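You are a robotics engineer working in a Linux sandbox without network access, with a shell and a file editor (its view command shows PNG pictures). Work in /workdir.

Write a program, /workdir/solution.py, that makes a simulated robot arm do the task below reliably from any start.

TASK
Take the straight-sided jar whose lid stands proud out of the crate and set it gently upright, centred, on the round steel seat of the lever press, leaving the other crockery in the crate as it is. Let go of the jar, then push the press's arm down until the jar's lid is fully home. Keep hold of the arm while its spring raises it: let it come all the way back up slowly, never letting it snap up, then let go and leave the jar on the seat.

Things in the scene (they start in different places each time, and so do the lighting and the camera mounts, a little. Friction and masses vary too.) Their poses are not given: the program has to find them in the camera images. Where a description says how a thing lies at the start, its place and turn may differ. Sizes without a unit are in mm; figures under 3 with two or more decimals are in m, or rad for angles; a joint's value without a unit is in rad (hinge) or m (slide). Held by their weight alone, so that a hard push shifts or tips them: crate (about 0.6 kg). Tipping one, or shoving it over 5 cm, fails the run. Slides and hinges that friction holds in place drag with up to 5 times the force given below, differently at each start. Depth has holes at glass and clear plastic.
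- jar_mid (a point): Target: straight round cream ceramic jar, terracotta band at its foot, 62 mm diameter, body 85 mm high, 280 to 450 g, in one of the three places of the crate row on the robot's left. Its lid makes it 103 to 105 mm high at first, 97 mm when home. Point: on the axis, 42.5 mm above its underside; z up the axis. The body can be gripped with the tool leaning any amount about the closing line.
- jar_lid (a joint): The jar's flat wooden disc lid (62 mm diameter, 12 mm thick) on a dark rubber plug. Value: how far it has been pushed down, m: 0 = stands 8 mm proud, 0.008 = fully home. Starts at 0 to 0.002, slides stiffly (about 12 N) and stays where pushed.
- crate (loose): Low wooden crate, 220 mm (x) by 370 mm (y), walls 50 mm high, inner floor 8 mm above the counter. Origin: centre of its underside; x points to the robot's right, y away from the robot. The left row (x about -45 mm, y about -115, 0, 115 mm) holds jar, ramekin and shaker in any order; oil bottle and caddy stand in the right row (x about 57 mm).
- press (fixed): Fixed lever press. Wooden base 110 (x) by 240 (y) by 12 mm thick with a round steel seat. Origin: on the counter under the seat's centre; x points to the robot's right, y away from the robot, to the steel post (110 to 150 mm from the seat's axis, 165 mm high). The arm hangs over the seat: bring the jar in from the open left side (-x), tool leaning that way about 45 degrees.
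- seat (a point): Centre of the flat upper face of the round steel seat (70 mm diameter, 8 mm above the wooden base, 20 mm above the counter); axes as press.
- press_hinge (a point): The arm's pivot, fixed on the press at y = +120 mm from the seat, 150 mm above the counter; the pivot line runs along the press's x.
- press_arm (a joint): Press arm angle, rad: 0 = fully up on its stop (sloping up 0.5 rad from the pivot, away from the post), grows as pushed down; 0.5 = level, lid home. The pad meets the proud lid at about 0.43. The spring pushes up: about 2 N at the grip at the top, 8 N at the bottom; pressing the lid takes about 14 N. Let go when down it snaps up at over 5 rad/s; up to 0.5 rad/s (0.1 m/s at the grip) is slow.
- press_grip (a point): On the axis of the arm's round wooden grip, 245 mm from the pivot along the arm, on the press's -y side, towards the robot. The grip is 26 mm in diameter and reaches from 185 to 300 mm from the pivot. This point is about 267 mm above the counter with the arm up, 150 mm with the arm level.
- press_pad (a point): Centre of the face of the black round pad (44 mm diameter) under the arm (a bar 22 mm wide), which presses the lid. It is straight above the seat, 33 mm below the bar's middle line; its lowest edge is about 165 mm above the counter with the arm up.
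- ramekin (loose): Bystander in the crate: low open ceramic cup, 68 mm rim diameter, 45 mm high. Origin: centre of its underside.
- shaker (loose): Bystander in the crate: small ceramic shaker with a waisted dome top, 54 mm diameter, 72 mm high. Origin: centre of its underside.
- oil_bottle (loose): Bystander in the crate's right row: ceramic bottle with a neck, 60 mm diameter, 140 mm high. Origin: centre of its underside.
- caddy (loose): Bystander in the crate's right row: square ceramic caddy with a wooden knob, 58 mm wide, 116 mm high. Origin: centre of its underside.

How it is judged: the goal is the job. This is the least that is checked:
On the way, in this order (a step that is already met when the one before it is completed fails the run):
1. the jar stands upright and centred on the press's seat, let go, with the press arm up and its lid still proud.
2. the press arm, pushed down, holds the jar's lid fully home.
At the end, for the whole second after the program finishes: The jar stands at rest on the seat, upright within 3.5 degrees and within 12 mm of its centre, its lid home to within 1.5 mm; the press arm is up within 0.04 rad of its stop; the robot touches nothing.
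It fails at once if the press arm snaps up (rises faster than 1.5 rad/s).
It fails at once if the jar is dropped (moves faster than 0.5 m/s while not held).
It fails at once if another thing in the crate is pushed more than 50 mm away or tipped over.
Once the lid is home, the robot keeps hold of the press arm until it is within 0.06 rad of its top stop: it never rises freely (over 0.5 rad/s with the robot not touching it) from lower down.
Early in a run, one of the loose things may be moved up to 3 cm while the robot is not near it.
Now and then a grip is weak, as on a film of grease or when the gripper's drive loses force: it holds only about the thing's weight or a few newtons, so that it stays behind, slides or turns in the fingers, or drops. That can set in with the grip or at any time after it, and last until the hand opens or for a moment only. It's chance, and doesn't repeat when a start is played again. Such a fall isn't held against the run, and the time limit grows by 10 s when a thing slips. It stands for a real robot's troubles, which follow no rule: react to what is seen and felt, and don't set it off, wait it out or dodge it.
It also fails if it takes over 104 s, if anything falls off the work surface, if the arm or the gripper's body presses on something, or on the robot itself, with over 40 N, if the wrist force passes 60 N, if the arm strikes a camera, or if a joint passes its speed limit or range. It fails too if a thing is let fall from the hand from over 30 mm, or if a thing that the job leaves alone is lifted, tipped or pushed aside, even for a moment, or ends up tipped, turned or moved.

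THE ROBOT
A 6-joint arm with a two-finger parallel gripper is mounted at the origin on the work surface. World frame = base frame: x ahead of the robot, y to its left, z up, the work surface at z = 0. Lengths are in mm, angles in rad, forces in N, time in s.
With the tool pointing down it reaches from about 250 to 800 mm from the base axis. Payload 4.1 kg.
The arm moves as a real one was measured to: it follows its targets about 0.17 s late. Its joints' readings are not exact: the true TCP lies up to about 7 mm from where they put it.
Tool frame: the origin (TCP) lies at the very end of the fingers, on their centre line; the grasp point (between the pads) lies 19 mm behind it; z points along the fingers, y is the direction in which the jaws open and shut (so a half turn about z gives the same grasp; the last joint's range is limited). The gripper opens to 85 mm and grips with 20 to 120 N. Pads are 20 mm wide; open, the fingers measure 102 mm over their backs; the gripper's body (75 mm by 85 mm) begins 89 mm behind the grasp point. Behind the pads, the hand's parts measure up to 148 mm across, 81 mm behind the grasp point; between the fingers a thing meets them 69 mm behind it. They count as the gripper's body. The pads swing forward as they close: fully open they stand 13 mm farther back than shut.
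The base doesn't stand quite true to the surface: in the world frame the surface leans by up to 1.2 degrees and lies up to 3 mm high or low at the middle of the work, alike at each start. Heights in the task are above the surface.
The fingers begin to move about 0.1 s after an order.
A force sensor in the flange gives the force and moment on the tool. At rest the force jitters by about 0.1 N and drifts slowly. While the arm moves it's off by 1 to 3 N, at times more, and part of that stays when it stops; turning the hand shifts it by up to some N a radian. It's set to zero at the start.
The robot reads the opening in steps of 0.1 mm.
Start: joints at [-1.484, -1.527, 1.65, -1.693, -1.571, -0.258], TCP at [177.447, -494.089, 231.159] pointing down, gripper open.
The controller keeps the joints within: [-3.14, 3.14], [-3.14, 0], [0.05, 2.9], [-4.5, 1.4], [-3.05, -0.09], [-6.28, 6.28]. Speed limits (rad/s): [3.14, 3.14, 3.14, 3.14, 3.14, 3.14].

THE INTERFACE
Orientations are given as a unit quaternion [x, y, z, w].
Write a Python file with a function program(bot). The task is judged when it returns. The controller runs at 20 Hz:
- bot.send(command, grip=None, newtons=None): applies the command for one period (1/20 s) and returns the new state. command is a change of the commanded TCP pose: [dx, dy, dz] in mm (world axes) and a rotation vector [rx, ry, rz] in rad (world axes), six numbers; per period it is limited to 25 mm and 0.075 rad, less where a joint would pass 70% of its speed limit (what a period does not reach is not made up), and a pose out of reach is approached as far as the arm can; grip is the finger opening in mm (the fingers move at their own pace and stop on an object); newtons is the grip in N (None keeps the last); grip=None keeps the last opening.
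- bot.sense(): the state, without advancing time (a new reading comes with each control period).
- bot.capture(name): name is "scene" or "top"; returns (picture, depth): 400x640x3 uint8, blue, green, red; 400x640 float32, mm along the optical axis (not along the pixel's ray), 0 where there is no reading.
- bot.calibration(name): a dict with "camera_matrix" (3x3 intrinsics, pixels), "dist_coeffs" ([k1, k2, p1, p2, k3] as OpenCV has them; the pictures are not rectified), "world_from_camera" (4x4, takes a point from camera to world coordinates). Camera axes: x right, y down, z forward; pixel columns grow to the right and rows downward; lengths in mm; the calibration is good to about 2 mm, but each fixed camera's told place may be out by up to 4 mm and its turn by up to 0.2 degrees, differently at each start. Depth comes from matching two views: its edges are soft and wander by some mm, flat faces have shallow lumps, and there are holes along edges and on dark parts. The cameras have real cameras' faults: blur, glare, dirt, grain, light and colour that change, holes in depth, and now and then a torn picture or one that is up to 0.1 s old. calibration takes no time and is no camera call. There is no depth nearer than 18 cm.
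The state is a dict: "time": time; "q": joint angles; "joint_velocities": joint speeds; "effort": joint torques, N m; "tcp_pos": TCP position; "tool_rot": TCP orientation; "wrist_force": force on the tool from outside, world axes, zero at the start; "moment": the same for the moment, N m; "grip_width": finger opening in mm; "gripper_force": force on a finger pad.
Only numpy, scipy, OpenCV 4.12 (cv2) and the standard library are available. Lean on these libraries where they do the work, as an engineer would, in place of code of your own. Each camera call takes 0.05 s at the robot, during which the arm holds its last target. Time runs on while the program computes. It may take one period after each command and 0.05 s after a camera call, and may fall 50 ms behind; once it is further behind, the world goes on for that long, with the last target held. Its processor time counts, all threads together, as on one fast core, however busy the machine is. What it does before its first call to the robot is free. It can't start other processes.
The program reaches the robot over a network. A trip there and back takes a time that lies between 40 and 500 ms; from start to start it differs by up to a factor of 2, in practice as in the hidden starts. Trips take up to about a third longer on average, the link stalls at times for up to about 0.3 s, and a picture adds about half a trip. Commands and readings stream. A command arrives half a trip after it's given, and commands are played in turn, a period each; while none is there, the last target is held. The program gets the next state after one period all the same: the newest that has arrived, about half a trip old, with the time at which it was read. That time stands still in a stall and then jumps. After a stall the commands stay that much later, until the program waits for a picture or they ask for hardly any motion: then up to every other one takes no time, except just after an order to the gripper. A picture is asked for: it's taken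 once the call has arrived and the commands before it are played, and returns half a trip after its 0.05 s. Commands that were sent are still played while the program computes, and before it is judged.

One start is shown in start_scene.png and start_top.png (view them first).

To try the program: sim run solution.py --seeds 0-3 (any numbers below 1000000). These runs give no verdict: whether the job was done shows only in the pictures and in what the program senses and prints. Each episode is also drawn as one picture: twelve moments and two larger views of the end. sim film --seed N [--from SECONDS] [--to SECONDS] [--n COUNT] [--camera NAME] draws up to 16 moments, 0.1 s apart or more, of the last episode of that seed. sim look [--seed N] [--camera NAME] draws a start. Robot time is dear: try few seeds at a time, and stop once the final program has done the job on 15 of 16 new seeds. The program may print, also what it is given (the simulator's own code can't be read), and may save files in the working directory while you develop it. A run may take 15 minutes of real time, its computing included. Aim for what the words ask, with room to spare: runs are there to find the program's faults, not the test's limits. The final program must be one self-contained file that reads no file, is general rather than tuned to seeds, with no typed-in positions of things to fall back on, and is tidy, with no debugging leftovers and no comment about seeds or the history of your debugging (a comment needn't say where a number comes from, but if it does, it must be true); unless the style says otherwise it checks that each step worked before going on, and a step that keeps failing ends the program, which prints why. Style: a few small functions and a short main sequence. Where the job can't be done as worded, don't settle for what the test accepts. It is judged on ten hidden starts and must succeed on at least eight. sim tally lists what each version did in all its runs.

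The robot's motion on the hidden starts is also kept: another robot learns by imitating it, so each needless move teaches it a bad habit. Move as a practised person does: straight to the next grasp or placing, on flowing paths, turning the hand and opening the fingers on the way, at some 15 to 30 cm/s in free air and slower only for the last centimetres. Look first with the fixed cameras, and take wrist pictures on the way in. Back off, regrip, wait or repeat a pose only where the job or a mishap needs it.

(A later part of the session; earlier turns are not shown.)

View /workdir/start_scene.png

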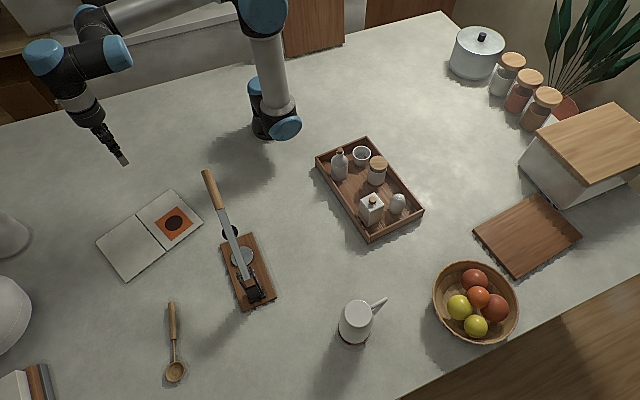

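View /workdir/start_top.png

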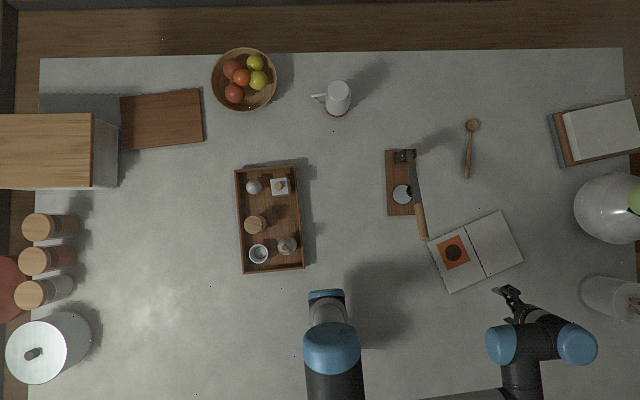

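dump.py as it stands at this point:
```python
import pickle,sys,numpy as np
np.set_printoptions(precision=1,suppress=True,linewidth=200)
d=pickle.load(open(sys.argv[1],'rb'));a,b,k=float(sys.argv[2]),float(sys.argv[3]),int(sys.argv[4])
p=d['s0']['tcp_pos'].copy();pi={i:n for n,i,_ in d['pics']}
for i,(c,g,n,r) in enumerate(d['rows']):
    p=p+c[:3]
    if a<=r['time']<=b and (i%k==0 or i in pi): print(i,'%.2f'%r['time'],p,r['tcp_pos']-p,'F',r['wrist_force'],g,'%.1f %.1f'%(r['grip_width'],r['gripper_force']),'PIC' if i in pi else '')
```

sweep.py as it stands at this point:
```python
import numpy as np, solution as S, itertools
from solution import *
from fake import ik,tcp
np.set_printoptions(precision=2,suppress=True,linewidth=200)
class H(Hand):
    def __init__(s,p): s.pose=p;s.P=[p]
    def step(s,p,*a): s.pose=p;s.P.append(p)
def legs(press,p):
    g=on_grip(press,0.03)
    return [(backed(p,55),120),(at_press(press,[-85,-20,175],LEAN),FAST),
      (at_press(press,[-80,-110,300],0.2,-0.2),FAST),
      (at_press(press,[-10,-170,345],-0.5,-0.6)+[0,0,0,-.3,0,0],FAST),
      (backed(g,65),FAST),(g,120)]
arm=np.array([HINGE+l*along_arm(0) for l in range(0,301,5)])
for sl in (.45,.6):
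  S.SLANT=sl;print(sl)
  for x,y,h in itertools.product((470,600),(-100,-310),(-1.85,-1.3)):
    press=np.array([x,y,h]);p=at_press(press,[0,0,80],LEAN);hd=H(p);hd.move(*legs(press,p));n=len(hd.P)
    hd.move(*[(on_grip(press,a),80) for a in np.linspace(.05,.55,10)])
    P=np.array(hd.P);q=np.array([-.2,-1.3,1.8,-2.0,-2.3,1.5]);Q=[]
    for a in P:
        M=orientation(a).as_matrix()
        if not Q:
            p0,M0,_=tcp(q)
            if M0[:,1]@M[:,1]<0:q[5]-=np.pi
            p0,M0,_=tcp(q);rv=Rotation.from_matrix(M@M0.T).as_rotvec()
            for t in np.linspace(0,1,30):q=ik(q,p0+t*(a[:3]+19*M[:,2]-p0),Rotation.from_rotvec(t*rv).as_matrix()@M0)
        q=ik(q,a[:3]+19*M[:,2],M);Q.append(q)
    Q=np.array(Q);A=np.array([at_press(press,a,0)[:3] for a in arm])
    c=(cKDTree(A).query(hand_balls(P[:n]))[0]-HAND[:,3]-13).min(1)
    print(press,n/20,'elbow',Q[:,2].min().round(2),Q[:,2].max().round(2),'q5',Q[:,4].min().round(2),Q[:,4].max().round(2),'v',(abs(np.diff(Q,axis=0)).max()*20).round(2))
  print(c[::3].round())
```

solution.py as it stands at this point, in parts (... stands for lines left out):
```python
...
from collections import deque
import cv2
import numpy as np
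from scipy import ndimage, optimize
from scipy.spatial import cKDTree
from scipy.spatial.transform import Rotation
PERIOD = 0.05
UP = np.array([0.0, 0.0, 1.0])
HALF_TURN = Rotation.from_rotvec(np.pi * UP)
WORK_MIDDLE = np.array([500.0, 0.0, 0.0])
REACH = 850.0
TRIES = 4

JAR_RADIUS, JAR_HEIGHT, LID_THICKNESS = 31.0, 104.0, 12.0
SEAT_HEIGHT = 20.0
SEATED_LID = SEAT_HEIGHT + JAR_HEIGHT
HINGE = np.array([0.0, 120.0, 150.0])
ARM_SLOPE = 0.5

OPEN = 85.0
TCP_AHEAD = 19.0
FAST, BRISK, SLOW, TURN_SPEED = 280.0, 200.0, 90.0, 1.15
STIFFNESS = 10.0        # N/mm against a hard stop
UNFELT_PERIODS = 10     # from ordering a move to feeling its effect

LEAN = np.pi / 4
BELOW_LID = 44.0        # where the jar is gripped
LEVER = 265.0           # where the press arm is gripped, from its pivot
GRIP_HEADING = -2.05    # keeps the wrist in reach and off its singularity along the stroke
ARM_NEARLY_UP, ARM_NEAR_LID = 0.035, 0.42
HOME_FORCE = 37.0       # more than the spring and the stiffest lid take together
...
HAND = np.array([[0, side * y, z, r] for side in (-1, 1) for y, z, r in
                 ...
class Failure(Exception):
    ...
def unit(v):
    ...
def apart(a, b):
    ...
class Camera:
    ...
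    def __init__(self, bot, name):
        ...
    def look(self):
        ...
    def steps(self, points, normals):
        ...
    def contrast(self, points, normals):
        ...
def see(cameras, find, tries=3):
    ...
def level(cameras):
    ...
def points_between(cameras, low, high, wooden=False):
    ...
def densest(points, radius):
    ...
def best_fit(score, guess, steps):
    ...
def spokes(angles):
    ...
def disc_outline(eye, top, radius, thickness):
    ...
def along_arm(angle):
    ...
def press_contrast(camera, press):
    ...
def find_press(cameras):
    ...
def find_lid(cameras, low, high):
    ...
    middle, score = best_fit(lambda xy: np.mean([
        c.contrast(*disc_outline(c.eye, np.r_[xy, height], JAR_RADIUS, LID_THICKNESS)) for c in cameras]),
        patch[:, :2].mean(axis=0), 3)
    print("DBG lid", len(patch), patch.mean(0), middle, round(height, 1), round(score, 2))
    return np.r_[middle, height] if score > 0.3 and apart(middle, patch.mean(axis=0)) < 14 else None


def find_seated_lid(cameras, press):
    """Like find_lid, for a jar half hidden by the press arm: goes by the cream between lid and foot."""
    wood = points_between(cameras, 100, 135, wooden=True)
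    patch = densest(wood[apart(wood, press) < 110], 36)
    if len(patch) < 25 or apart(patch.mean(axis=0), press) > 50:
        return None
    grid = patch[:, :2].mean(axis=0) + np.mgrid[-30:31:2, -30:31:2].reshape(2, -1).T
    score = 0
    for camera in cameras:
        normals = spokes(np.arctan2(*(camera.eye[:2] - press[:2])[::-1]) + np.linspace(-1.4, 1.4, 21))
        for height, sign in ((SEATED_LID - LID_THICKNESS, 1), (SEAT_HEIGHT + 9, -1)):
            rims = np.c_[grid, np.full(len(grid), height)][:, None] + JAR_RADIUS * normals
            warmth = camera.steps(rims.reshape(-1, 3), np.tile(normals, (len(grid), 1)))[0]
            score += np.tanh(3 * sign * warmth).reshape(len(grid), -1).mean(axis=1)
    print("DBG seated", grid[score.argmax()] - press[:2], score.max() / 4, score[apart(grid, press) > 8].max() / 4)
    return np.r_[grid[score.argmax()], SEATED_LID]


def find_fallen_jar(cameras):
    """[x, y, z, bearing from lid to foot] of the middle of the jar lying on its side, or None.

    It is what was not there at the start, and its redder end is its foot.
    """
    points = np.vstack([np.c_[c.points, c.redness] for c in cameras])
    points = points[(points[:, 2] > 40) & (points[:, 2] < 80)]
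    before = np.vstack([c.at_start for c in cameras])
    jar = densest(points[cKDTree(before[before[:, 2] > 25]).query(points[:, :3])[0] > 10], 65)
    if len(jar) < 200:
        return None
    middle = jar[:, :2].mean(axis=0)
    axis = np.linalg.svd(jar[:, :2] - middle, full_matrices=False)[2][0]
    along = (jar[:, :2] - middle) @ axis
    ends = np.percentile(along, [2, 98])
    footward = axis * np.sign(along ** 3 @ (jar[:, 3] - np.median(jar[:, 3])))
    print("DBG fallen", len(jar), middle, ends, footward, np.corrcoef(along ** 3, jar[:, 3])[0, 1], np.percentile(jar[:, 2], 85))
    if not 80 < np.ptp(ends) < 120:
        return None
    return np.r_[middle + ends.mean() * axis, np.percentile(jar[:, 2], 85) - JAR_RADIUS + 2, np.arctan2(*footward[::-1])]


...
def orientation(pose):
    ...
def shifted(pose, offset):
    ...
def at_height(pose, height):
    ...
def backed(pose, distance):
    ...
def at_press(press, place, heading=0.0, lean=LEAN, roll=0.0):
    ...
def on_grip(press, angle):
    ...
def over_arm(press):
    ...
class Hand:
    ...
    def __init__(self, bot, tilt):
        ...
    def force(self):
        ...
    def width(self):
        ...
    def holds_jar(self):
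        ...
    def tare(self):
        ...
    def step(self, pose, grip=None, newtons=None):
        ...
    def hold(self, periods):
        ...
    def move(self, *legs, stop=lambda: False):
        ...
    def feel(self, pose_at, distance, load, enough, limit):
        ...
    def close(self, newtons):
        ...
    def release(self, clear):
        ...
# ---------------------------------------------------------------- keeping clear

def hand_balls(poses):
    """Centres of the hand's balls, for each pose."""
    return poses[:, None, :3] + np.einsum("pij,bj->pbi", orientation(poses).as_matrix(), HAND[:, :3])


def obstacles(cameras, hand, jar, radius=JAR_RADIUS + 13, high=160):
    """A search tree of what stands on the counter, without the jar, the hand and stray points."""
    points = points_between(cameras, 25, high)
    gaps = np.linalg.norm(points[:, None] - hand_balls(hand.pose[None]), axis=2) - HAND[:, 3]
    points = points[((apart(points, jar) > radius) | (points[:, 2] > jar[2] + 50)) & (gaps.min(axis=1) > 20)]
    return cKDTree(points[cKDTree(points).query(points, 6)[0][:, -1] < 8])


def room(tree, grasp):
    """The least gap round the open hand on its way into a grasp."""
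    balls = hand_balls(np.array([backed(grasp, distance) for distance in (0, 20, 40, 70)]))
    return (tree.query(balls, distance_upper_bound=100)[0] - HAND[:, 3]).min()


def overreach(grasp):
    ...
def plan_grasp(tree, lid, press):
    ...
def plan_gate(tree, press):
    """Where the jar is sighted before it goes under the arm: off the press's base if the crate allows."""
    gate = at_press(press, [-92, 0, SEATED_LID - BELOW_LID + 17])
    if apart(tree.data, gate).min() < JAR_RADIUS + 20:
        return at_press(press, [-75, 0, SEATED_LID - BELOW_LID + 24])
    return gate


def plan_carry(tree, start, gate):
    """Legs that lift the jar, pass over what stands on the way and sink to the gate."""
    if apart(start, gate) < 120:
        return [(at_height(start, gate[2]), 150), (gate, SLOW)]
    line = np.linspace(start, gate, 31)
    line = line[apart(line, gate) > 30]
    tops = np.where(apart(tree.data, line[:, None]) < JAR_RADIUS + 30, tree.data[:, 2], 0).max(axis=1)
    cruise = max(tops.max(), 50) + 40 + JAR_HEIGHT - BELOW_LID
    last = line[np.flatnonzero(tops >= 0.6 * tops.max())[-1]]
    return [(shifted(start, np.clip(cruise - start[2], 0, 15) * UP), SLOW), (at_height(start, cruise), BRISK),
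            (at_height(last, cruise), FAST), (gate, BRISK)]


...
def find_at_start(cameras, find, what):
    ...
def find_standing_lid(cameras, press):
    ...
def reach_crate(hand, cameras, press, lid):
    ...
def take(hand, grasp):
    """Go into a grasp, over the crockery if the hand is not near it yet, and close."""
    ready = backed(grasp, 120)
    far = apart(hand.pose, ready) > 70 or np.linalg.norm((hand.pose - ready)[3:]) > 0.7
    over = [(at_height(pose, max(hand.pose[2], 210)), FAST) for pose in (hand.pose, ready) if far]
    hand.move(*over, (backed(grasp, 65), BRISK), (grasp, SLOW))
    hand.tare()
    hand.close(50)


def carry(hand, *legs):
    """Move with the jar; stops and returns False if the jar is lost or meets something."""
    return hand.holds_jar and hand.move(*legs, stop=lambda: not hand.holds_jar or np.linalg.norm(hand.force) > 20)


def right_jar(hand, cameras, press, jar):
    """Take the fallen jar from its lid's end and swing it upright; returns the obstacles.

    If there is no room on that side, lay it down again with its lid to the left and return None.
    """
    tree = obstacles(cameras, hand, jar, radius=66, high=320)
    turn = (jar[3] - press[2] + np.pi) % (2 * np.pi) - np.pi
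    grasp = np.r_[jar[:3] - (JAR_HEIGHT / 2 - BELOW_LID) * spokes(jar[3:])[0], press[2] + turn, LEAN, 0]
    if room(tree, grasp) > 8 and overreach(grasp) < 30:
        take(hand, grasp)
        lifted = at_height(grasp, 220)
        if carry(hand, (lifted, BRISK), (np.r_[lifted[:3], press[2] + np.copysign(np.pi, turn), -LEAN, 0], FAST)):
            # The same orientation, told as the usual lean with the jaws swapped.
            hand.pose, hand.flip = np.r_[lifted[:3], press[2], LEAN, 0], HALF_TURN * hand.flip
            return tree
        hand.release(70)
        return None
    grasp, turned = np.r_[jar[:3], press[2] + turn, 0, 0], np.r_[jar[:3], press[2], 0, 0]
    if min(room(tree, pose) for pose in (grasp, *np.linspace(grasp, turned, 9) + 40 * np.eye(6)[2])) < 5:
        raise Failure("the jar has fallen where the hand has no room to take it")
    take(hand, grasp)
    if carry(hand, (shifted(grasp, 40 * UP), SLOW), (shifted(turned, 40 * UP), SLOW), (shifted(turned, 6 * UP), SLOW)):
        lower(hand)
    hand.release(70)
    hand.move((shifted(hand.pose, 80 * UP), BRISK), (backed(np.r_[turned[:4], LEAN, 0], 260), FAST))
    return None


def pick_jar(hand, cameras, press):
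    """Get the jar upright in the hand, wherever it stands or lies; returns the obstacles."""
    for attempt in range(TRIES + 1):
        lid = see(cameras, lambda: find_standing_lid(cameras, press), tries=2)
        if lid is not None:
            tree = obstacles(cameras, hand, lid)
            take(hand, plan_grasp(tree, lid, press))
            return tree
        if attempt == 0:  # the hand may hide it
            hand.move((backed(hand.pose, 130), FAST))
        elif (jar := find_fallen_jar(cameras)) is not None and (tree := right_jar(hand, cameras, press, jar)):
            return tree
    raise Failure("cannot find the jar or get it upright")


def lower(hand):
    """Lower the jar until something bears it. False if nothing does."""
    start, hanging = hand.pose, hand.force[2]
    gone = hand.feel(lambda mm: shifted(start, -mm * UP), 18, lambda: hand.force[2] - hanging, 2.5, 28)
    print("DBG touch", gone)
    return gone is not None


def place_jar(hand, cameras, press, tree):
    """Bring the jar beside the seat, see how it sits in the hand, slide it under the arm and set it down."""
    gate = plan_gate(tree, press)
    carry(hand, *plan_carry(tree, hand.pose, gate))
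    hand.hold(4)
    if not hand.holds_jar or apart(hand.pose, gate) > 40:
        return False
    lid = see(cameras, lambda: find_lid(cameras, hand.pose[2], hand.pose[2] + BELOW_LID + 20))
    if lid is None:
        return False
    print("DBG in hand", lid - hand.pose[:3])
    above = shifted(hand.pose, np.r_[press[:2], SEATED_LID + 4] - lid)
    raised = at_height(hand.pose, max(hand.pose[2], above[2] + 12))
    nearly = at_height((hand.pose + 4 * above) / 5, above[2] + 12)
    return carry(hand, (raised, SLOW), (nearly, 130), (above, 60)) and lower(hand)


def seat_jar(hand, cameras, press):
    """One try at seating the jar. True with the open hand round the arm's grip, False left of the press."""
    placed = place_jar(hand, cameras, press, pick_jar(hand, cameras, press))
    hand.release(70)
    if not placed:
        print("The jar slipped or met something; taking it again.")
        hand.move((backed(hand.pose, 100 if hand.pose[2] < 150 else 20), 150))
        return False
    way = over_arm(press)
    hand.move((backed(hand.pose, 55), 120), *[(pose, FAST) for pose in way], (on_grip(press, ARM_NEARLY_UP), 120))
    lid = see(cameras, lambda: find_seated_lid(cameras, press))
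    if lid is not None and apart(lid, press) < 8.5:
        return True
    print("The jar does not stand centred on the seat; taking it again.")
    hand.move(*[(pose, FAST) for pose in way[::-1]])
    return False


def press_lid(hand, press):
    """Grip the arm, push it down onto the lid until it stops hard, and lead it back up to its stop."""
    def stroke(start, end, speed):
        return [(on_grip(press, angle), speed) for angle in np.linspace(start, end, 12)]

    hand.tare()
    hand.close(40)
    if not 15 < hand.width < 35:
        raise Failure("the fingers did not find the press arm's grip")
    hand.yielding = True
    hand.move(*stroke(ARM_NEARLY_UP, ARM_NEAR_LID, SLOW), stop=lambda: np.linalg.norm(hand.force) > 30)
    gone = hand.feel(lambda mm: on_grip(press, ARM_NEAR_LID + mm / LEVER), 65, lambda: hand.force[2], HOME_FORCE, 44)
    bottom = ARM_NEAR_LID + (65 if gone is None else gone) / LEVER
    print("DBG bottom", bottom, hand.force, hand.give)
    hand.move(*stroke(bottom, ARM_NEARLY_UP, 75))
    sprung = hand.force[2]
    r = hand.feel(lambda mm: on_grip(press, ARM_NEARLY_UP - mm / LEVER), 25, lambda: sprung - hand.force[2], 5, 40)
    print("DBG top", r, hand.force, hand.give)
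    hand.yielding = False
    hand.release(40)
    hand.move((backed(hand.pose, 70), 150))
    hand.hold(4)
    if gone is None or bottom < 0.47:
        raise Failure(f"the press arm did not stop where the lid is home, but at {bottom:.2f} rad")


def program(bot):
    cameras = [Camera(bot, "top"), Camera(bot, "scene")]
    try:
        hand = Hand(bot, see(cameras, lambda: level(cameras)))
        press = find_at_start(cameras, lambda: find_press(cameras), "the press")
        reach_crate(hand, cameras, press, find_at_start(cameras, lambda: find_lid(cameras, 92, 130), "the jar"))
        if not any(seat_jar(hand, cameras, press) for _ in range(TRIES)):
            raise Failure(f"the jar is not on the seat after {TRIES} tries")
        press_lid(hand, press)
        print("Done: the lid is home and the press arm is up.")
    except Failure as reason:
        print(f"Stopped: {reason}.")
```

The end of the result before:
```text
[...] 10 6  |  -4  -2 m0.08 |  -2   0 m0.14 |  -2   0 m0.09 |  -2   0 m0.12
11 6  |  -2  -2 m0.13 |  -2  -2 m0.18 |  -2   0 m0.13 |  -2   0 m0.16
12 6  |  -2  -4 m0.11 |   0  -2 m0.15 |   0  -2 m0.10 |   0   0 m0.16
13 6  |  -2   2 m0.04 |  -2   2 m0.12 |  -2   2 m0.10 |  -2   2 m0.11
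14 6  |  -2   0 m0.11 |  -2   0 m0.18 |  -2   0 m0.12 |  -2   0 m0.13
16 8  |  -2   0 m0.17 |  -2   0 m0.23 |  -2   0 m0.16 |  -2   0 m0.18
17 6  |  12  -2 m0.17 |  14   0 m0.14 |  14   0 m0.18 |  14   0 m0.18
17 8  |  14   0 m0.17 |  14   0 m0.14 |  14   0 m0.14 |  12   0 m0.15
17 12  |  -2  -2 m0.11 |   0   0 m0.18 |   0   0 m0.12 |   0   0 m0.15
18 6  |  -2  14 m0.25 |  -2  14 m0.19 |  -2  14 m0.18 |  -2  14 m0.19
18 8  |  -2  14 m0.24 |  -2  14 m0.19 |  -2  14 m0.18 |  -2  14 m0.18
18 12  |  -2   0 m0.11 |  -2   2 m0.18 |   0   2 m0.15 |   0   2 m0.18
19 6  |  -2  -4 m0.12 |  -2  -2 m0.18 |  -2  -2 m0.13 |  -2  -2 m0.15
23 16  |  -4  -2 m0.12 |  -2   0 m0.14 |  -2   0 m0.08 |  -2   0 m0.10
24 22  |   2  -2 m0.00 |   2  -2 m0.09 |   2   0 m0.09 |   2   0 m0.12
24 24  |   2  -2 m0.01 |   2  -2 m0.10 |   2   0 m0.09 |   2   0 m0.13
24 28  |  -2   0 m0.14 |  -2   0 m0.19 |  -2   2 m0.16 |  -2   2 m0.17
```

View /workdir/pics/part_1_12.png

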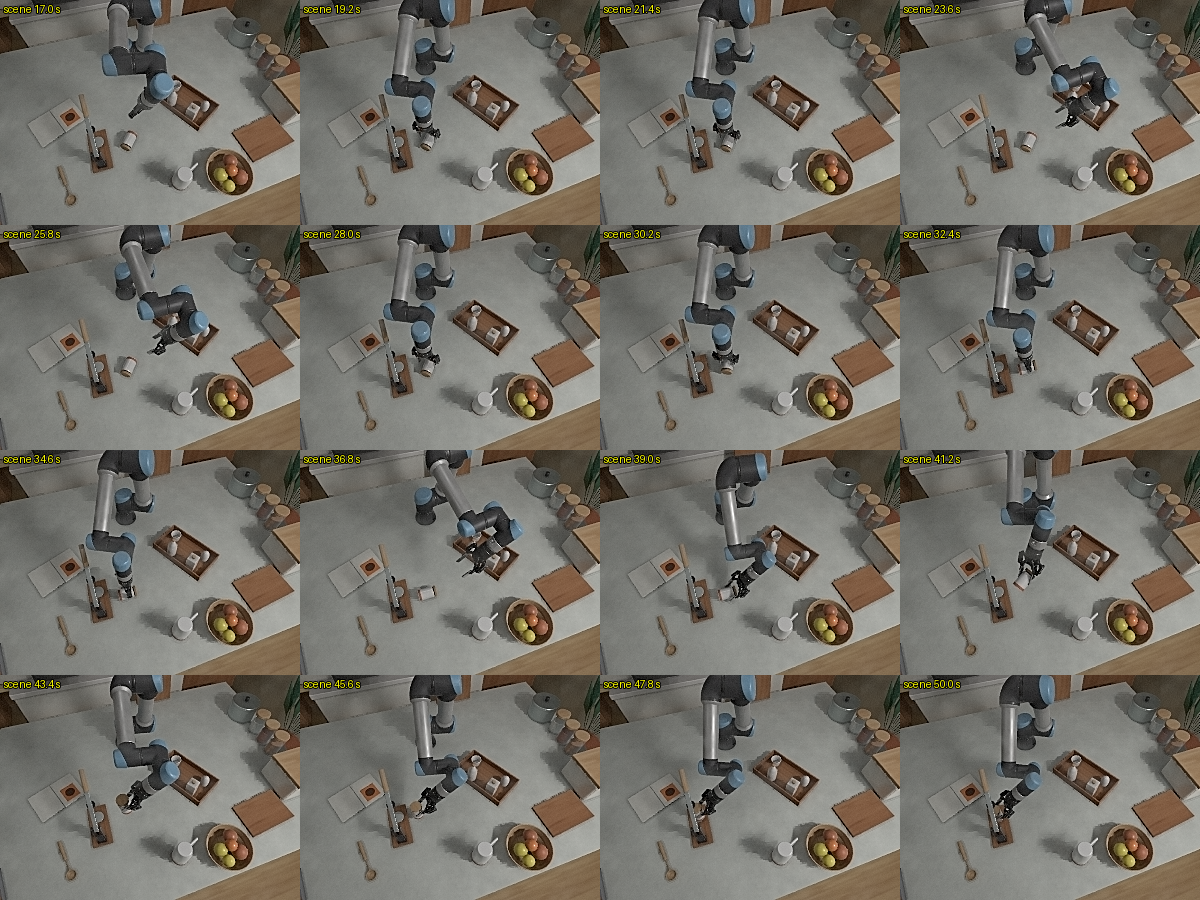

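```bash
cd /workdir; python3 dump.py logs/24_* 20 22 3; python3 - <<'E'
s=open('solution.py').read()
def rep(a,b):
    global s
    assert s.count(a)==1,a
    s=s.replace(a,b)
a=s.index("def find_seated_lid");b=s.index("def find_fallen_jar")
s=s[:a]+'''def find_seated_lid(cameras, press):
    """Like find_lid, for a jar half hidden by the press arm: goes by the outline of its cream wall."""
    wood = points_between(cameras, 100, 135, wooden=True)
    patch = densest(wood[apart(wood, press) < 110], 36)
    if len(patch) < 25 or apart(patch.mean(axis=0), press) > 50:
        return None
    places = np.r_[patch[:, :2].mean(axis=0), 0] + np.mgrid[-30:31:2, -30:31:2, :1].reshape(3, -1).T
    score = 0
    for camera in cameras:
        facing = np.arctan2(*(camera.eye[:2] - press[:2])[::-1])
        front, sides = spokes(facing + np.linspace(-1.4, 1.4, 20)), spokes(facing + np.tile([-np.pi / 2, np.pi / 2], 10))
        for normals, heights, weight in ((front, SEATED_LID - LID_THICKNESS, 2), (front, SEAT_HEIGHT + 9, -1),
                                         (sides, np.linspace(35, 100, 20), -1)):
            edges = places[:, None] + JAR_RADIUS * normals + np.outer(heights, UP)
            warmth = camera.steps(edges.reshape(-1, 3), np.tile(normals, (len(places), 1)))[0]
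            score += weight * np.tanh(3 * warmth).reshape(len(places), -1).mean(axis=1)
    print("DBG seated", places[score.argmax(), :2] - press[:2])
    return places[score.argmax()] + SEATED_LID * UP


'''+s[b:]
rep('''    return hand.holds_jar and hand.move(*legs, stop=lambda: not hand.holds_jar or np.linalg.norm(hand.force) > 20)
''','''    bump = np.linalg.norm(hand.force) + 20
    return hand.holds_jar and hand.move(*legs, stop=lambda: not hand.holds_jar or np.linalg.norm(hand.force) > bump)
''')
rep("    if room(tree, grasp) > 8 and overreach(grasp) < 30:","    if abs(turn) < 1.6 and room(tree, grasp) > 8 and overreach(grasp) < 30:")
rep("for distance in (0, 20, 40, 70)]","for distance in (0, 20, 40, 70, 120, 180)]")
rep("If there is no room on that side, lay","If that end is hard to get at, lay")
open('solution.py','w').write(s)
E
cat solution.py wrap.py inject.py > faults.py; sim run faults.py --seeds 7;  sim run faults.py --seeds 12
```

```text
339 20.11 [ 581.7 -137.6   11.4] [ 0.6 -0.4  0.9] F [3.  1.7 8.7] 0 58.3 52.5 
342 20.26 [ 581.7 -137.6   13.1] [ 0.7 -0.3 -0.8] F [5.3 4.2 4.7] None 58.1 52.8 
345 20.41 [ 581.7 -137.7   21. ] [ 0.   0.1 -9.3] F [ 2.7  1.6 -0. ] None 60.8 9.0 
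348 20.56 [ 581.8 -137.8   33.8] [ -0.2   0.3 -19.8] F [-0.6  3.3 21. ] None 59.1 32.8 
351 20.71 [ 581.8 -137.8   33.8] [ -0.3   0.2 -12. ] F [ 2.2  1.6 -3.9] 85.0 57.7 56.9 
354 20.86 [ 581.8 -137.8   33.8] [ 0.   0.  -2.9] F [2.2 1.7 0.5] 85.0 64.9 0.0 
357 21.01 [ 581.8 -137.8   35.3] [ 0.1 -0.  -1.9] F [2.4 1.8 0.1] None 84.7 0.0 
360 21.16 [ 581.9 -137.9   47.7] [ -0.1   0.1 -13.8] F [ 2.1  1.8 -0.4] None 85.0 0.0 
363 21.31 [ 582.  -138.2   73.8] [ -0.3   0.4 -37. ] F [ 2.2  1.9 -0.4] None 85.0 0.0 
366 21.46 [ 582.  -136.7  100.8] [ -0.3  -1.2 -50.4] F [ 3.2  1.9 -0.3] None 85.0 0.0 
369 21.61 [ 581.9 -128.6  116.8] [  0.3  -9.5 -42. ] F [ 2.1 -0.2 -0.5] None 85.0 0.0 
372 21.76 [ 581.4 -115.5  124.1] [  1.  -20.2 -24.8] F [ 1.3  0.6 -0.3] None 85.0 0.0 
375 21.91 [ 580.8 -102.1  130.4] [  1.3 -25.5 -15.4] F [2.8 1.6 0.4] None 85.0 0.0 
seed 7: ran (84.06 s, 0.11 s of it while the program computed)
  peaks (forces smoothed over 0.04 s; joint_speed as a share of its limit): {'wrist_N': 41.41, 'joint_speed': 0.54}
  printed:
    DBG press [ 574.45 -101.92   -1.34] [ 572.74 -102.61   -1.32] [ 568.09 -100.15   -1.33] [0.61 0.62]
    DBG lid 400 [495.62 321.16 110.3 ] [492.91 327.29] 114.2 0.5
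    DBG lid 395 [495.04 322.85 110.66] [493.32 327.07] 114.4 0.4
    The jar slipped or met something; taking it again.
    DBG fallen 838 [478.58 -13.41] [-46.98  49.83] [0.59 0.8 ] -0.537569356500385 61.15500727656607
    DBG touch 0.41999999999999993
    DBG fallen 828 [483.34 -17.45] [-45.25  48.89] [ 0.29 -0.96] -0.45654142288561983 70.31056254371794
    DBG touch 5.422774177550648
    DBG fallen 824 [485.94 -18.05] [-45.28  49.46] [ 0.21 -0.98] -0.4195029521331919 70.67253440842224
    DBG lid 507 [550.25 -26.38 135.73] [549.   -25.95] 140.1 0.58
    DBG in hand [  1.16 -13.76  43.12]
    DBG touch 2.4479018331954485
    DBG seated [-2.78 11.93]
    The jar does not stand centred on the seat; taking it again.
    DBG seated [-3.4  12.84]
    DBG lid 505 [549.45 -13.97 135.63] [547.56 -14.75] 139.8 0.66
    DBG in hand [-0.28 -2.55 42.85]
    DBG touch 4.683447737223666
    DBG seated [-2.43  0.45]
    DBG bottom 0.5164646313580246 [-0.46 -3.97 39.89] [-1.03  0.63  0.29]
    DBG top 11.675594092050956 [ -1.31   0.41 -10.99] [-0.24 -0.54 -0.  ]
    Done: the lid is home and the press arm is up.
    logs/25_422941.pkl
seed 7 drawn, picture: /workdir/pics/film_32_7.png
1 run
seed 12: stopped at 31.52 s: the force at the wrist passed 60 N (31.52 s, 0.11 s of it while the program computed)
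  peaks (forces smoothed over 0.04 s; joint_speed as a share of its limit): {'wrist_N': 63.6, 'joint_speed': 0.47}
  printed:
    DBG press [ 524.69 -306.16   -1.61] [ 522.82 -305.98   -1.61] [ 523.53 -308.68   -1.61] [0.66 0.6 ]
    DBG lid 385 [412.73 318.12 108.39] [412.52 320.87] 112.3 0.51
    DBG lid 408 [412.45 318.37 108.69] [413.1  320.54] 112.4 0.5
    The jar slipped or met something; taking it again.
    DBG fallen 849 [ 582.1  -131.69] [-52.65  51.56] [-0.79  0.61] 0.5913406222682422 59.939965994035624
    DBG touch 4.942161179034833
    DBG fallen 844 [ 589.01 -139.75] [-44.79  45.51] [ 0.04 -1.  ] 0.6792413306008767 59.321202852637335
    logs/26_445290.pkl
seed 12 drawn, picture: /workdir/pics/film_33_12.png
1 run
```

```bash
cd /workdir; python3 dump.py logs/26_* 29.6 32 2; python3 dump.py logs/24_* 38.5 40.2 2
```

View /workdir/pics/film_33_12.png

```text
510 29.66 [ 589.1 -140.2   11.4] [ 0.2 -0.3 24. ] F [ 0.1 -0.3  0.2] None 85.0 0.0 
512 29.76 [ 589.1 -140.2    9.7] [ 0.1 -0.2 17. ] F [-0.6  0.5 -0.1] None 85.0 0.0 
514 29.86 [ 589.1 -140.2    9.5] [ 0.  -0.1  9.6] F [-0.3  1.1  0.4] None 85.0 0.0 
516 29.96 [ 589.1 -140.2    9.5] [-0.  -0.   4.3] F [-0.3  0.1  0.2] 0 85.0 0.0 
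518 30.06 [ 589.1 -140.2    9.5] [-0.1  0.   1.5] F [-0.2  0.8  0. ] 0 85.0 0.0 
520 30.16 [ 589.1 -140.2    9.5] [-0.   0.   0.5] F [-0.4  0.7 -0.1] 0 82.6 0.0 
522 30.26 [ 589.1 -140.2    9.5] [-0.1 -0.   0.1] F [-0.5  0.5 -0.2] 0 67.8 0.0 
524 30.36 [ 589.1 -140.2    9.5] [ 0.7 -0.3  1. ] F [-1.6  0.9 10.2] 0 58.8 51.9 
526 30.46 [ 589.1 -140.2   10.2] [ 0.7 -0.3  0.3] F [-2.   0.9 11.6] None 58.8 52.0 
528 30.56 [ 589.1 -140.3   13. ] [ 0.4 -0.2 -2.9] F [ 0.3 -0.2 -0.1] None 58.4 51.6 
530 30.66 [ 589.1 -140.3   19.2] [ 0.2  0.  -9.4] F [0.2 0.5 2.1] None 60.1 21.4 
532 30.76 [ 589.1 -140.4   27.5] [ -0.1   0.2 -17.6] F [-0.2  0.5 -1.2] None 60.1 21.1 
534 30.86 [ 589.2 -140.5   36.3] [ -0.2   0.3 -24.7] F [ 0.4  1.4 -2. ] None 60.0 20.4 
536 30.96 [ 589.2 -140.6   43. ] [ -0.3   0.4 -27.2] F [-0.5  0.1 -2.3] None 59.7 24.6 
538 31.06 [ 589.2 -140.6   44.8] [ -0.2   0.3 -22.3] F [-1.1 -0.2 -1. ] None 59.3 24.7 
540 31.16 [ 589.2 -140.5   40.6] [ 0.  -0.1 -9.7] F [-1.8  1.1  7.5] None 56.4 23.9 
542 31.26 [ 589.2 -140.5   32.7] [ 1.6 -0.7  7.1] F [ 2.6  1.4 17.4] None 49.3 23.9 
544 31.36 [ 589.2 -140.5   32.7] [ 2.  -1.1 12.3] F [ 2.8 -1.3 14.1] 85.0 39.5 39.9 
668 38.58 [ 593.6 -152.2   20.4] [-1.  17.4 17.9] F [-1.1 -0.   1.4] None 85.0 0.0 
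670 38.67 [ 593.8 -155.2   17.3] [-0.8 14.2 14.5] F [-0.7  0.3  1. ] None 85.0 0.0 
672 38.77 [ 593.8 -156.2   16.2] [-0.6  9.4  9.6] F [-0.6 -0.4 -0. ] None 85.0 0.0 
674 38.88 [ 593.8 -156.3   16.1] [-0.3  4.8  4.9] F [-0.9 -0.7  0.9] 0 85.0 0.0 
676 38.98 [ 593.8 -156.3   16.1] [-0.2  1.9  1.9] F [-0.3 -0.1  0.5] 0 85.0 0.0 
678 39.08 [ 593.8 -156.3   16.1] [-0.1  0.6  0.6] F [-0.4  0.2  0.1] 0 84.5 0.0 
680 39.17 [ 593.8 -156.3   16.1] [-0.1  0.1  0.2] F [-0.6  0.3  0.6] 0 70.4 0.0 
682 39.27 [ 593.8 -156.3   16.1] [ 0.3 -0.1  0.8] F [-1.5  1.2  6.3] 0 58.8 55.4 
684 39.38 [ 593.8 -156.3   17.6] [ 0.3 -0.1 -0.7] F [-1.3  1.7  6.8] None 58.8 55.4 
686 39.48 [ 593.9 -156.4   24. ] [ 0.3 -0.1 -7.1] F [-1.4  1.8  6.5] None 58.8 55.4 
688 39.58 [ 593.9 -156.5   37.6] [  0.1   0.1 -20.6] F [ 0.  -0.5  0.7] None 58.8 54.9 
690 39.67 [ 594.  -156.7   56.1] [ -0.4   0.5 -37.3] F [-0.5  0.3 -3.4] None 58.8 54.7 
692 39.77 [ 594.1 -156.9   76.1] [ -0.5   0.7 -50.8] F [-0.3 -0.8 -3.5] None 58.8 54.7 
694 39.88 [ 594.2 -157.1   96.1] [ -0.4   0.7 -56.6] F [-0.5  0.4 -4.3] None 58.8 54.7 
696 39.98 [ 594.3 -157.3  116.1] [ -0.2   0.7 -59.2] F [-1.8  1.2 -3.5] None 58.8 54.7 
698 40.08 [ 594.3 -157.5  136.1] [ -0.1   0.7 -60. ] F [-0.2  1.2 -3.3] None 58.8 54.7 
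700 40.17 [ 594.4 -157.7  156.1] [ -0.1   0.7 -61.9] F [-0.5  0.5 -4.3] None 58.8 54.7
```

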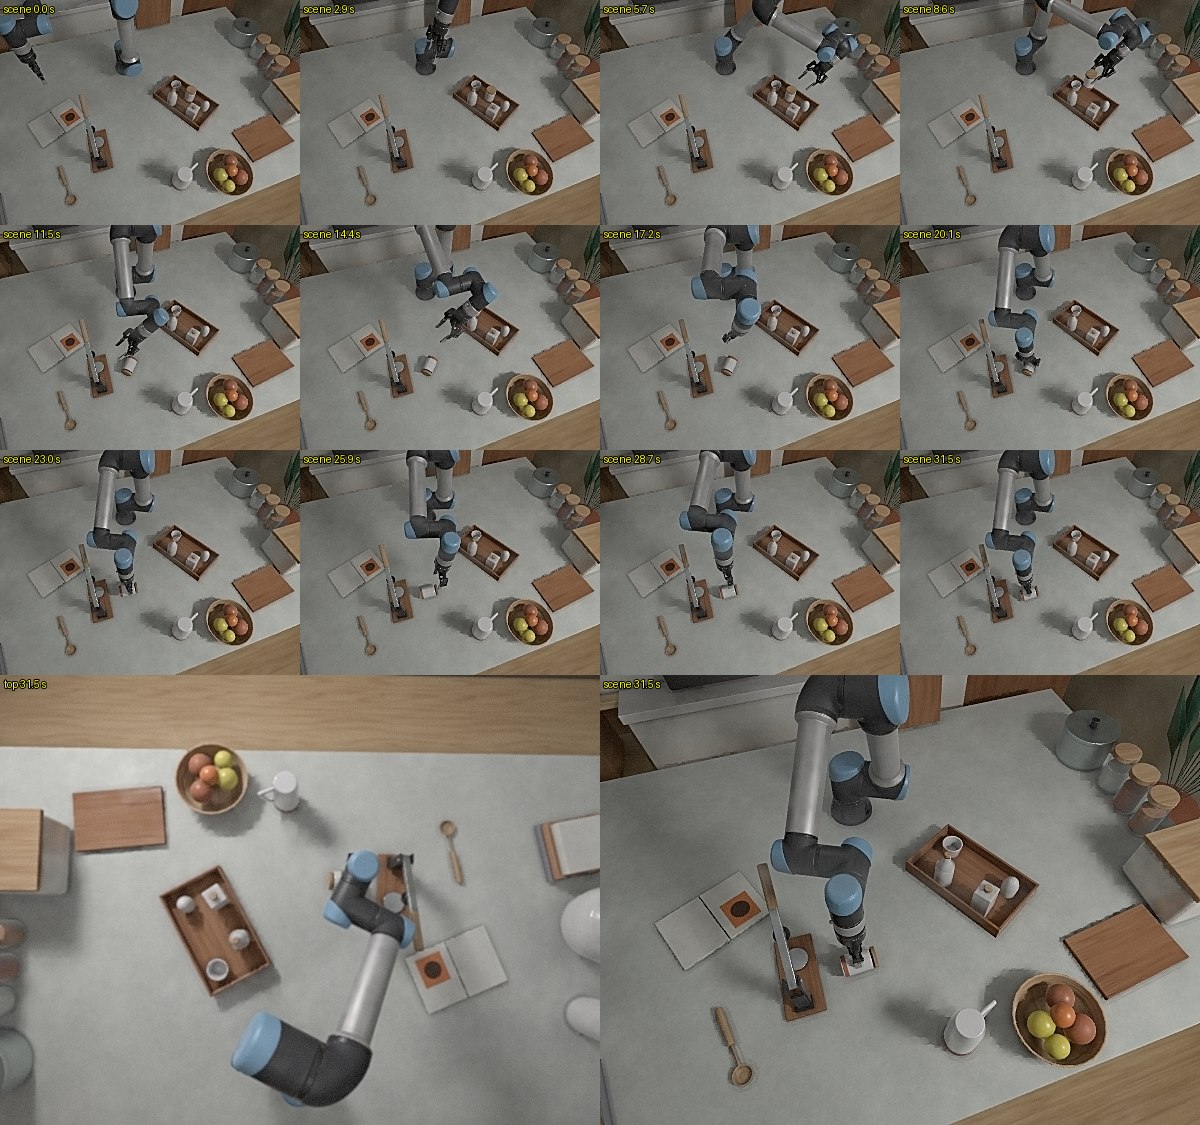

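```bash
cd /workdir; cat > t8.py <<'E'
exec(open('clear.py').read().split('for f in')[0])
for f,k in (('logs/26_445290.pkl',-2),('logs/25_422941.pkl',None)):
  d=pickle.load(open(f,'rb'));b=B(d);C=[Camera(b,'top'),Camera(b,'scene')];tilt=see(C,lambda:level(C));p=find_press(C);h=Hand(b,tilt);n=len(d['pics'])
  for k in range(4,n,2):
    b.i=k;j=see(C,lambda:find_fallen_jar(C),1)
    if j is None: continue
    r=d['rows'][d['pics'][k][1]-1][3];R=tilt.inv()*Rotation.from_quat(r['tool_rot']);e=R.as_euler('ZYZ')
    h.pose=np.r_[WORK_MIDDLE+tilt.inv().apply(r['tcp_pos']-WORK_MIDDLE)-19*R.apply(UP),e[0],np.pi-e[1],e[2]]
    t=obstacles(C,h,j,66,320);g=np.r_[j[:3]-8*spokes(j[3:])[0],j[3],LEAN,0]
    balls=hand_balls(np.array([backed(g,x) for x in (0,20,40,70,120,180)]));D,I=t.query(balls);D=D-HAND[:,3];a=np.unravel_index(D.argmin(),D.shape)
    print(k,j,'hand',h.pose,'room',D.min(),a,t.data[I[a]],overreach(g))
E
python3 t8.py | grep -v DBG
```

```text
4 [ 582.9 -132.    30.9    2.5] hand [ 518.3 -105.4  178.8   -1.6    0.8   -3.1] room 11.146154882603746 (np.int64(4), np.int64(11)) [ 653.6 -294.4  159.2] 134.13658899279994
6 [ 583.5 -134.1   31.9    2.5] hand [ 518.3 -105.4  178.8   -1.6    0.8   -3.1] room 12.7279017358507 (np.int64(4), np.int64(10)) [ 645.6 -289.9  149.2] 135.168553951494
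8 [ 582.8 -132.8   31.4    2.5] hand [521.2 -21.5 262.7  -1.6   0.8  -3.1] room 13.672633513629204 (np.int64(4), np.int64(11)) [ 661.  -289.6  150.8] 137.3165650795023
10 [ 582.5 -132.    30.9    2.5] hand [521.2 -21.5 262.7  -1.6   0.8  -3.1] room 13.406699085594557 (np.int64(4), np.int64(11)) [ 658.6 -291.1  153.9] 136.7265598709879
12 [ 589.  -137.9   31.4   -1.5] hand [588.3  31.5 202.8  -1.6   0.7   3.1] room -3.625097553891571 (np.int64(3), np.int64(16)) [529.1 123.5 300.8] 0
14 [ 589.  -140.1   30.3   -1.5] hand [588.3  31.5 202.8  -1.6   0.7   3.1] room -7.373400383171386 (np.int64(3), np.int64(16)) [529.1 129.5 274.6] 0
4 [478.6 -13.8  32.9   0.9] hand [536.4  34.1 144.6  -1.3   0.8  -3.1] room 52.49980575211329 (np.int64(1), np.int64(15)) [ 433.4 -130.2  287. ] 0
6 [477.4 -15.7  32.1   0.9] hand [536.4  34.1 144.6  -1.3   0.8  -3.1] room 51.66393741111095 (np.int64(0), np.int64(15)) [ 436.1 -125.4  281. ] 0
8 [478.3 -15.8  31.9   0.9] hand [516.6 114.9 227.7  -1.3   0.8  -3.1] room 40.412423468937575 (np.int64(1), np.int64(15)) [ 429.7 -133.3  277.4] 0
10 [477.7 -14.6  32.2   0.9] hand [516.6 114.9 227.7  -1.3   0.8  -3.1] room 48.79062896259947 (np.int64(1), np.int64(15)) [ 436.4 -141.1  289. ] 0
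12 [481.9 -16.5  39.9  -1.3] hand [443.5 117.8 189.8  -1.3   0.6   3.1] room -14.157858266701325 (np.int64(3), np.int64(16)) [455.3 254.8 300.5] 0
14 [482.8 -15.7  41.3  -1.3] hand [443.5 117.8 189.8  -1.3   0.6   3.1] room -12.32655285862404 (np.int64(4), np.int64(15)) [444.1 261.8 303.6] 0
16 [484.3 -15.1  39.1  -1.2] hand [446.2 126.  203.2  -1.3   0.6   3.1] room -17.33147409260703 (np.int64(3), np.int64(16)) [365.5 232.7 314.6] 0
18 [485.5 -16.   41.7  -1.4] hand [446.2 126.  203.2  -1.3   0.6   3.1] room -10.05448777781028 (np.int64(4), np.int64(16)) [466.6 265.6 315.7] 0
```

```bash
cd /workdir; python3 - <<'E'
import re
s=open('solution.py').read()
def rep(a,b):
    global s
    assert s.count(a)==1,a
    s=s.replace(a,b)
s=re.sub(r'\n +print\("DBG.*','',s)
a=s.index("def obstacles(");b=s.index("def room(")
s=s[:a]+'''def obstacles(cameras, hand, *jar):
    """A search tree of what stands on the counter, without the hand, stray points and the jar.

    The jar is given by points on its axis. What is higher than the crockery comes from the first
    pictures, in which the robot was out of the way.
    """
    points = points_between(cameras, 25, ABOVE_CROCKERY)
    gaps = np.linalg.norm(points[:, None] - hand_balls(hand.pose[None]), axis=2) - HAND[:, 3]
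    points = points[(apart(points, np.array(jar)[:, None]).min(axis=0) > JAR_RADIUS + 13) & (gaps.min(axis=1) > 20)]
    points = np.vstack([points] + [c.at_start[abs(c.at_start[:, 2] - 245) < 245 - ABOVE_CROCKERY] for c in cameras])
    return cKDTree(points[cKDTree(points).query(points, 6)[0][:, -1] < 8])


def tallest(tree, poses, margin):
    """For each pose, the height of the tallest crockery within margin of a jar held there."""
    points = tree.data[tree.data[:, 2] < ABOVE_CROCKERY]
    return np.where(apart(points, poses[..., None, :]) < JAR_RADIUS + margin, points[:, 2], 0).max(axis=-1)


'''+s[b:]
rep("[c.at_start[abs(c.at_start[:, 2] - 245) < 245 - ABOVE_CROCKERY] for c in cameras]","[c.at_start[c.at_start[:, 2] > ABOVE_CROCKERY] for c in cameras]")
rep("ARM_SLOPE = 0.5\n","ARM_SLOPE = 0.5\nABOVE_CROCKERY = 160.0\n")
rep("    if apart(tree.data, gate).min() < JAR_RADIUS + 20:","    if tallest(tree, gate, 20) > 0:")
rep("np.where(apart(tree.data, line[:, None]) < JAR_RADIUS + 30, tree.data[:, 2], 0).max(axis=1)","tallest(tree, line, 30)")
rep("    hand.tare()\n    hand.close(50)","    hand.close(50)")
a=s.index("def carry(");b=s.index("def program(")
s=s[:a]+'''def carry(hand, *legs):
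    """Move with the jar; stops and returns False if it is lost."""
    return hand.holds_jar and hand.move(*legs, stop=lambda: not hand.holds_jar)


def lower(hand, distance):
    """Lower the jar until something bears it, by distance at the most."""
    start, hanging = hand.pose, hand.force[2]
    hand.feel(lambda mm: shifted(start, -mm * UP), distance, lambda: hand.force[2] - hanging, 2.5, 28)


def swing_upright(hand, grasp, press):
    """Take the fallen jar, leaning towards its foot, and swing it upright in the air. False if it is lost."""
    take(hand, grasp)
    lifted = at_height(grasp, 220)
    upright = np.r_[lifted[:3], press[2] + np.copysign(np.pi, grasp[3] - press[2]), -LEAN, 0]
    if not carry(hand, (shifted(grasp, 15 * UP), SLOW), (lifted, BRISK), (upright, FAST)):
        hand.release(70)
        return False
    # The same orientation, told as the usual lean with the jaws swapped.
    hand.pose, hand.flip = np.r_[lifted[:3], press[2], LEAN, 0], HALF_TURN * hand.flip
    return True


def turn_round(hand, tree, grasp, press):
    """Take the fallen jar from straight above and lay it down again with its lid to the left."""
    turned = np.r_[grasp[:3], press[2], 0, 0]
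    spin = [shifted(pose, 20 * UP) for pose in np.linspace(grasp, turned, 9)]
    if min(room(tree, pose) for pose in (grasp, *spin)) < 5:
        raise Failure("the jar has fallen where the hand has no room to take it")
    take(hand, grasp)
    if carry(hand, (spin[0], SLOW), (spin[-1], SLOW)):
        hand.hold(4)
        lower(hand, 30)
    hand.release(70)
    hand.move((shifted(hand.pose, 80 * UP), BRISK), (backed(np.r_[turned[:4], LEAN, 0], 260), FAST))


def pick_fallen_jar(hand, cameras, press, jar):
    """One go at the fallen jar. Returns the obstacles if it is now upright in the hand, else None."""
    footward = spokes(jar[3:])[0]
    tree = obstacles(cameras, hand, *(jar[:3] + mm * footward for mm in (-26, 0, 26)))
    turn = (jar[3] - press[2] + np.pi) % (2 * np.pi) - np.pi
    grasp = np.r_[jar[:3] - (JAR_HEIGHT / 2 - BELOW_LID) * footward, press[2] + turn, LEAN, 0]
    if abs(turn) < np.pi / 2 and room(tree, grasp) > 8 and overreach(grasp) < 30:
        return tree if swing_upright(hand, grasp, press) else None
    turn_round(hand, tree, np.r_[jar[:3], grasp[3], 0, 0], press)
    return None


def pick_jar(hand, cameras, press):
    """Get the jar upright in the hand, wherever it stands or lies; returns the obstacles."""
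    for attempt in range(TRIES + 1):
        lid = see(cameras, lambda: find_standing_lid(cameras, press), tries=1 if attempt else 2)
        if lid is not None:
            tree = obstacles(cameras, hand, lid)
            take(hand, plan_grasp(tree, lid, press))
            return tree
        if attempt == 0:  # the hand may hide it
            hand.move((backed(hand.pose, 130), FAST))
        elif (jar := find_fallen_jar(cameras)) is not None and (tree := pick_fallen_jar(hand, cameras, press, jar)):
            return tree
    raise Failure("cannot find the jar or get it upright")


def place_jar(hand, cameras, press, tree):
    """Bring the jar beside the seat, see how it sits in the hand, slide it under the arm and set it down."""
    if not carry(hand, *plan_carry(tree, hand.pose, plan_gate(tree, press))):
        return False
    hand.hold(4)
    lid = see(cameras, lambda: find_lid(cameras, hand.pose[2], hand.pose[2] + BELOW_LID + 20))
    hand.hold(1)
    if not hand.holds_jar:
        return False
    if lid is None:
        lower(hand, 45)
        return False
    above = shifted(hand.pose, np.r_[press[:2], SEATED_LID + 4] - lid)
    raised = at_height(hand.pose, max(hand.pose[2], above[2] + 12))
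    nearly = at_height((hand.pose + 4 * above) / 5, above[2] + 12)
    if not carry(hand, (raised, SLOW), (nearly, 130), (above, 60)):
        return False
    lower(hand, 16)
    return True


def seat_jar(hand, cameras, press):
    """One try at seating the jar. True with the open hand round the arm's grip, False left of the press."""
    placed = place_jar(hand, cameras, press, pick_jar(hand, cameras, press))
    hand.release(70)
    if not placed:
        print("The jar slipped.")
        hand.move((backed(hand.pose, 100 if hand.pose[2] < 150 else 20), 150))
        return False
    way = over_arm(press)
    hand.move((backed(hand.pose, 55), 120), *[(pose, FAST) for pose in way], (on_grip(press, ARM_NEARLY_UP), 120))
    lid = see(cameras, lambda: find_seated_lid(cameras, press))
    print("The jar is not on the seat." if lid is None else f"The jar stands {apart(lid, press):.0f} mm off centre.")
    if lid is not None and apart(lid, press) < 8:
        return True
    hand.move(*[(pose, FAST) for pose in way[::-1]])
    return False


def press_lid(hand, press):
    """Grip the arm, push it down onto the lid until it stops hard, and lead it back up to its stop."""
    def stroke(start, end, speed):
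        hand.move(*[(on_grip(press, angle), speed) for angle in np.linspace(start, end, 12)])

    hand.tare()
    hand.close(40)
    if not 15 < hand.width < 35:
        raise Failure("the fingers did not find the press arm's grip")
    hand.yielding = True
    stroke(ARM_NEARLY_UP, ARM_NEAR_LID, SLOW)
    gone = hand.feel(lambda mm: on_grip(press, ARM_NEAR_LID + mm / LEVER), 65, lambda: hand.force[2], HOME_FORCE, 44)
    bottom = ARM_NEAR_LID + (65 if gone is None else gone) / LEVER
    stroke(bottom, ARM_NEARLY_UP, 75)
    sprung = hand.force[2]
    hand.feel(lambda mm: on_grip(press, ARM_NEARLY_UP - mm / LEVER), 25, lambda: sprung - hand.force[2], 5, 40)
    hand.yielding = False
    hand.release(40)
    hand.move((backed(hand.pose, 70), 150))
    hand.hold(4)
    if gone is None or bottom < 0.48:
        raise Failure(f"the press arm did not stop where the lid is home, but at {bottom:.2f} rad")
    print(f"The lid is home: the arm stopped hard at {bottom:.2f} rad and is up again.")


'''+s[b:]
rep('''        print("Done: the lid is home and the press arm is up.")\n''','')
open('solution.py','w').write(s)
s=open('sweep.py').read()
a=s.index("def legs");b=s.index("arm=")
s=s[:a]+"def legs(press,p): return [(backed(p,55),120),*[(q,FAST) for q in over_arm(press)],(on_grip(press,ARM_NEARLY_UP),120)]\n"+s[b:]
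s=s.replace("(.45,.6)","(0,)").replace("(470,600),(-100,-310),(-1.85,-1.3)","(470,550,630),(-70,-320),(-1.85,-1.25)").replace("max()*20).round(2))","max(0)*20).round(1),abs(np.diff(Q,axis=0)).max(1).argmax(),Q[0].round(1))")
s=s.replace("q=np.array([-.2,-1.3,1.8,-2.0,-2.3,1.5])","q=np.array([0,-1.3,1.9,-2.3,-2.3,1.4])")
open('sweep.py','w').write(s)
E
python3 sweep.py
```

```text
0
[470.   -70.    -1.85] 4.4 elbow 1.77 2.43 q5 -2.36 -0.82 v [1.4 0.9 1.1 2.1 1.  2. ] 17 [-0.1 -1.4  2.4 -3.1 -2.2 -2.3]
[470.   -70.    -1.25] 4.4 elbow 1.66 2.71 q5 -2.3 -0.9 v [1.1 0.9 0.8 2.  1.5 2. ] 22 [-0.4 -1.4  2.7 -3.6 -1.6 -3.1]
[ 470.   -320.     -1.85] 4.4 elbow 1.3 2.42 q5 -2.33 -0.94 v [0.9 0.8 0.8 2.  1.1 1.9] 23 [-0.7 -1.3  2.4 -3.4 -1.8 -2.9]
[ 470.   -320.     -1.25] 4.4 elbow 0.99 2.55 q5 -1.98 -0.99 v [1.  0.8 1.1 2.2 1.5 1.5] 30 [-1.  -1.3  2.5 -3.4 -1.2 -3.6]
[550.   -70.    -1.85] 4.4 elbow 1.55 2.22 q5 -2.36 -0.62 v [1.1 0.9 1.1 2.1 1.  1.9] 18 [-0.1 -1.2  2.2 -3.  -2.2 -2.3]
[550.   -70.    -1.25] 4.4 elbow 1.56 2.5 q5 -2.29 -0.74 v [0.9 0.8 0.7 1.9 1.2 1.9] 24 [-0.3 -1.3  2.5 -3.5 -1.7 -3. ]
[ 550.   -320.     -1.85] 4.4 elbow 1.19 2.21 q5 -2.34 -0.81 v [0.8 0.7 0.9 2.  1.1 1.9] 22 [-0.6 -1.2  2.2 -3.3 -1.9 -2.8]
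[ 550.   -320.     -1.25] 4.4 elbow 0.85 2.37 q5 -2.04 -0.87 v [0.8 0.7 1.  2.  1.4 1.4] 30 [-0.9 -1.2  2.3 -3.4 -1.3 -3.4]
[630.   -70.    -1.85] 4.4 elbow 1.3 2.0 q5 -2.36 -0.47 v [0.9 0.8 1.2 2.1 1.  1.9] 18 [-0.  -1.1  2.  -2.9 -2.2 -2.3]
[630.   -70.    -1.25] 4.4 elbow 1.41 2.29 q5 -2.29 -0.58 v [0.7 0.7 0.7 1.8 1.1 1.8] 24 [-0.3 -1.2  2.2 -3.4 -1.7 -3. ]
[ 630.   -320.     -1.85] 4.4 elbow 1.03 1.99 q5 -2.34 -0.7 v [0.7 0.7 1.  2.  1.1 1.8] 22 [-0.5 -1.   1.9 -3.2 -2.  -2.7]
[ 630.   -320.     -1.25] 4.4 elbow 0.64 2.17 q5 -2.08 -0.75 v [0.7 0.6 1.  1.8 1.3 1.4] 31 [-0.7 -1.1  2.1 -3.3 -1.4 -3.3]
[38. 38. 38. 40. 43. 51. 65. 66. 65. 65. 64. 60. 52. 44. 38. 36. 40. 42. 41. 37. 33. 30. 30. 31. 30. 22. 14. 10. 10. 10.]
```

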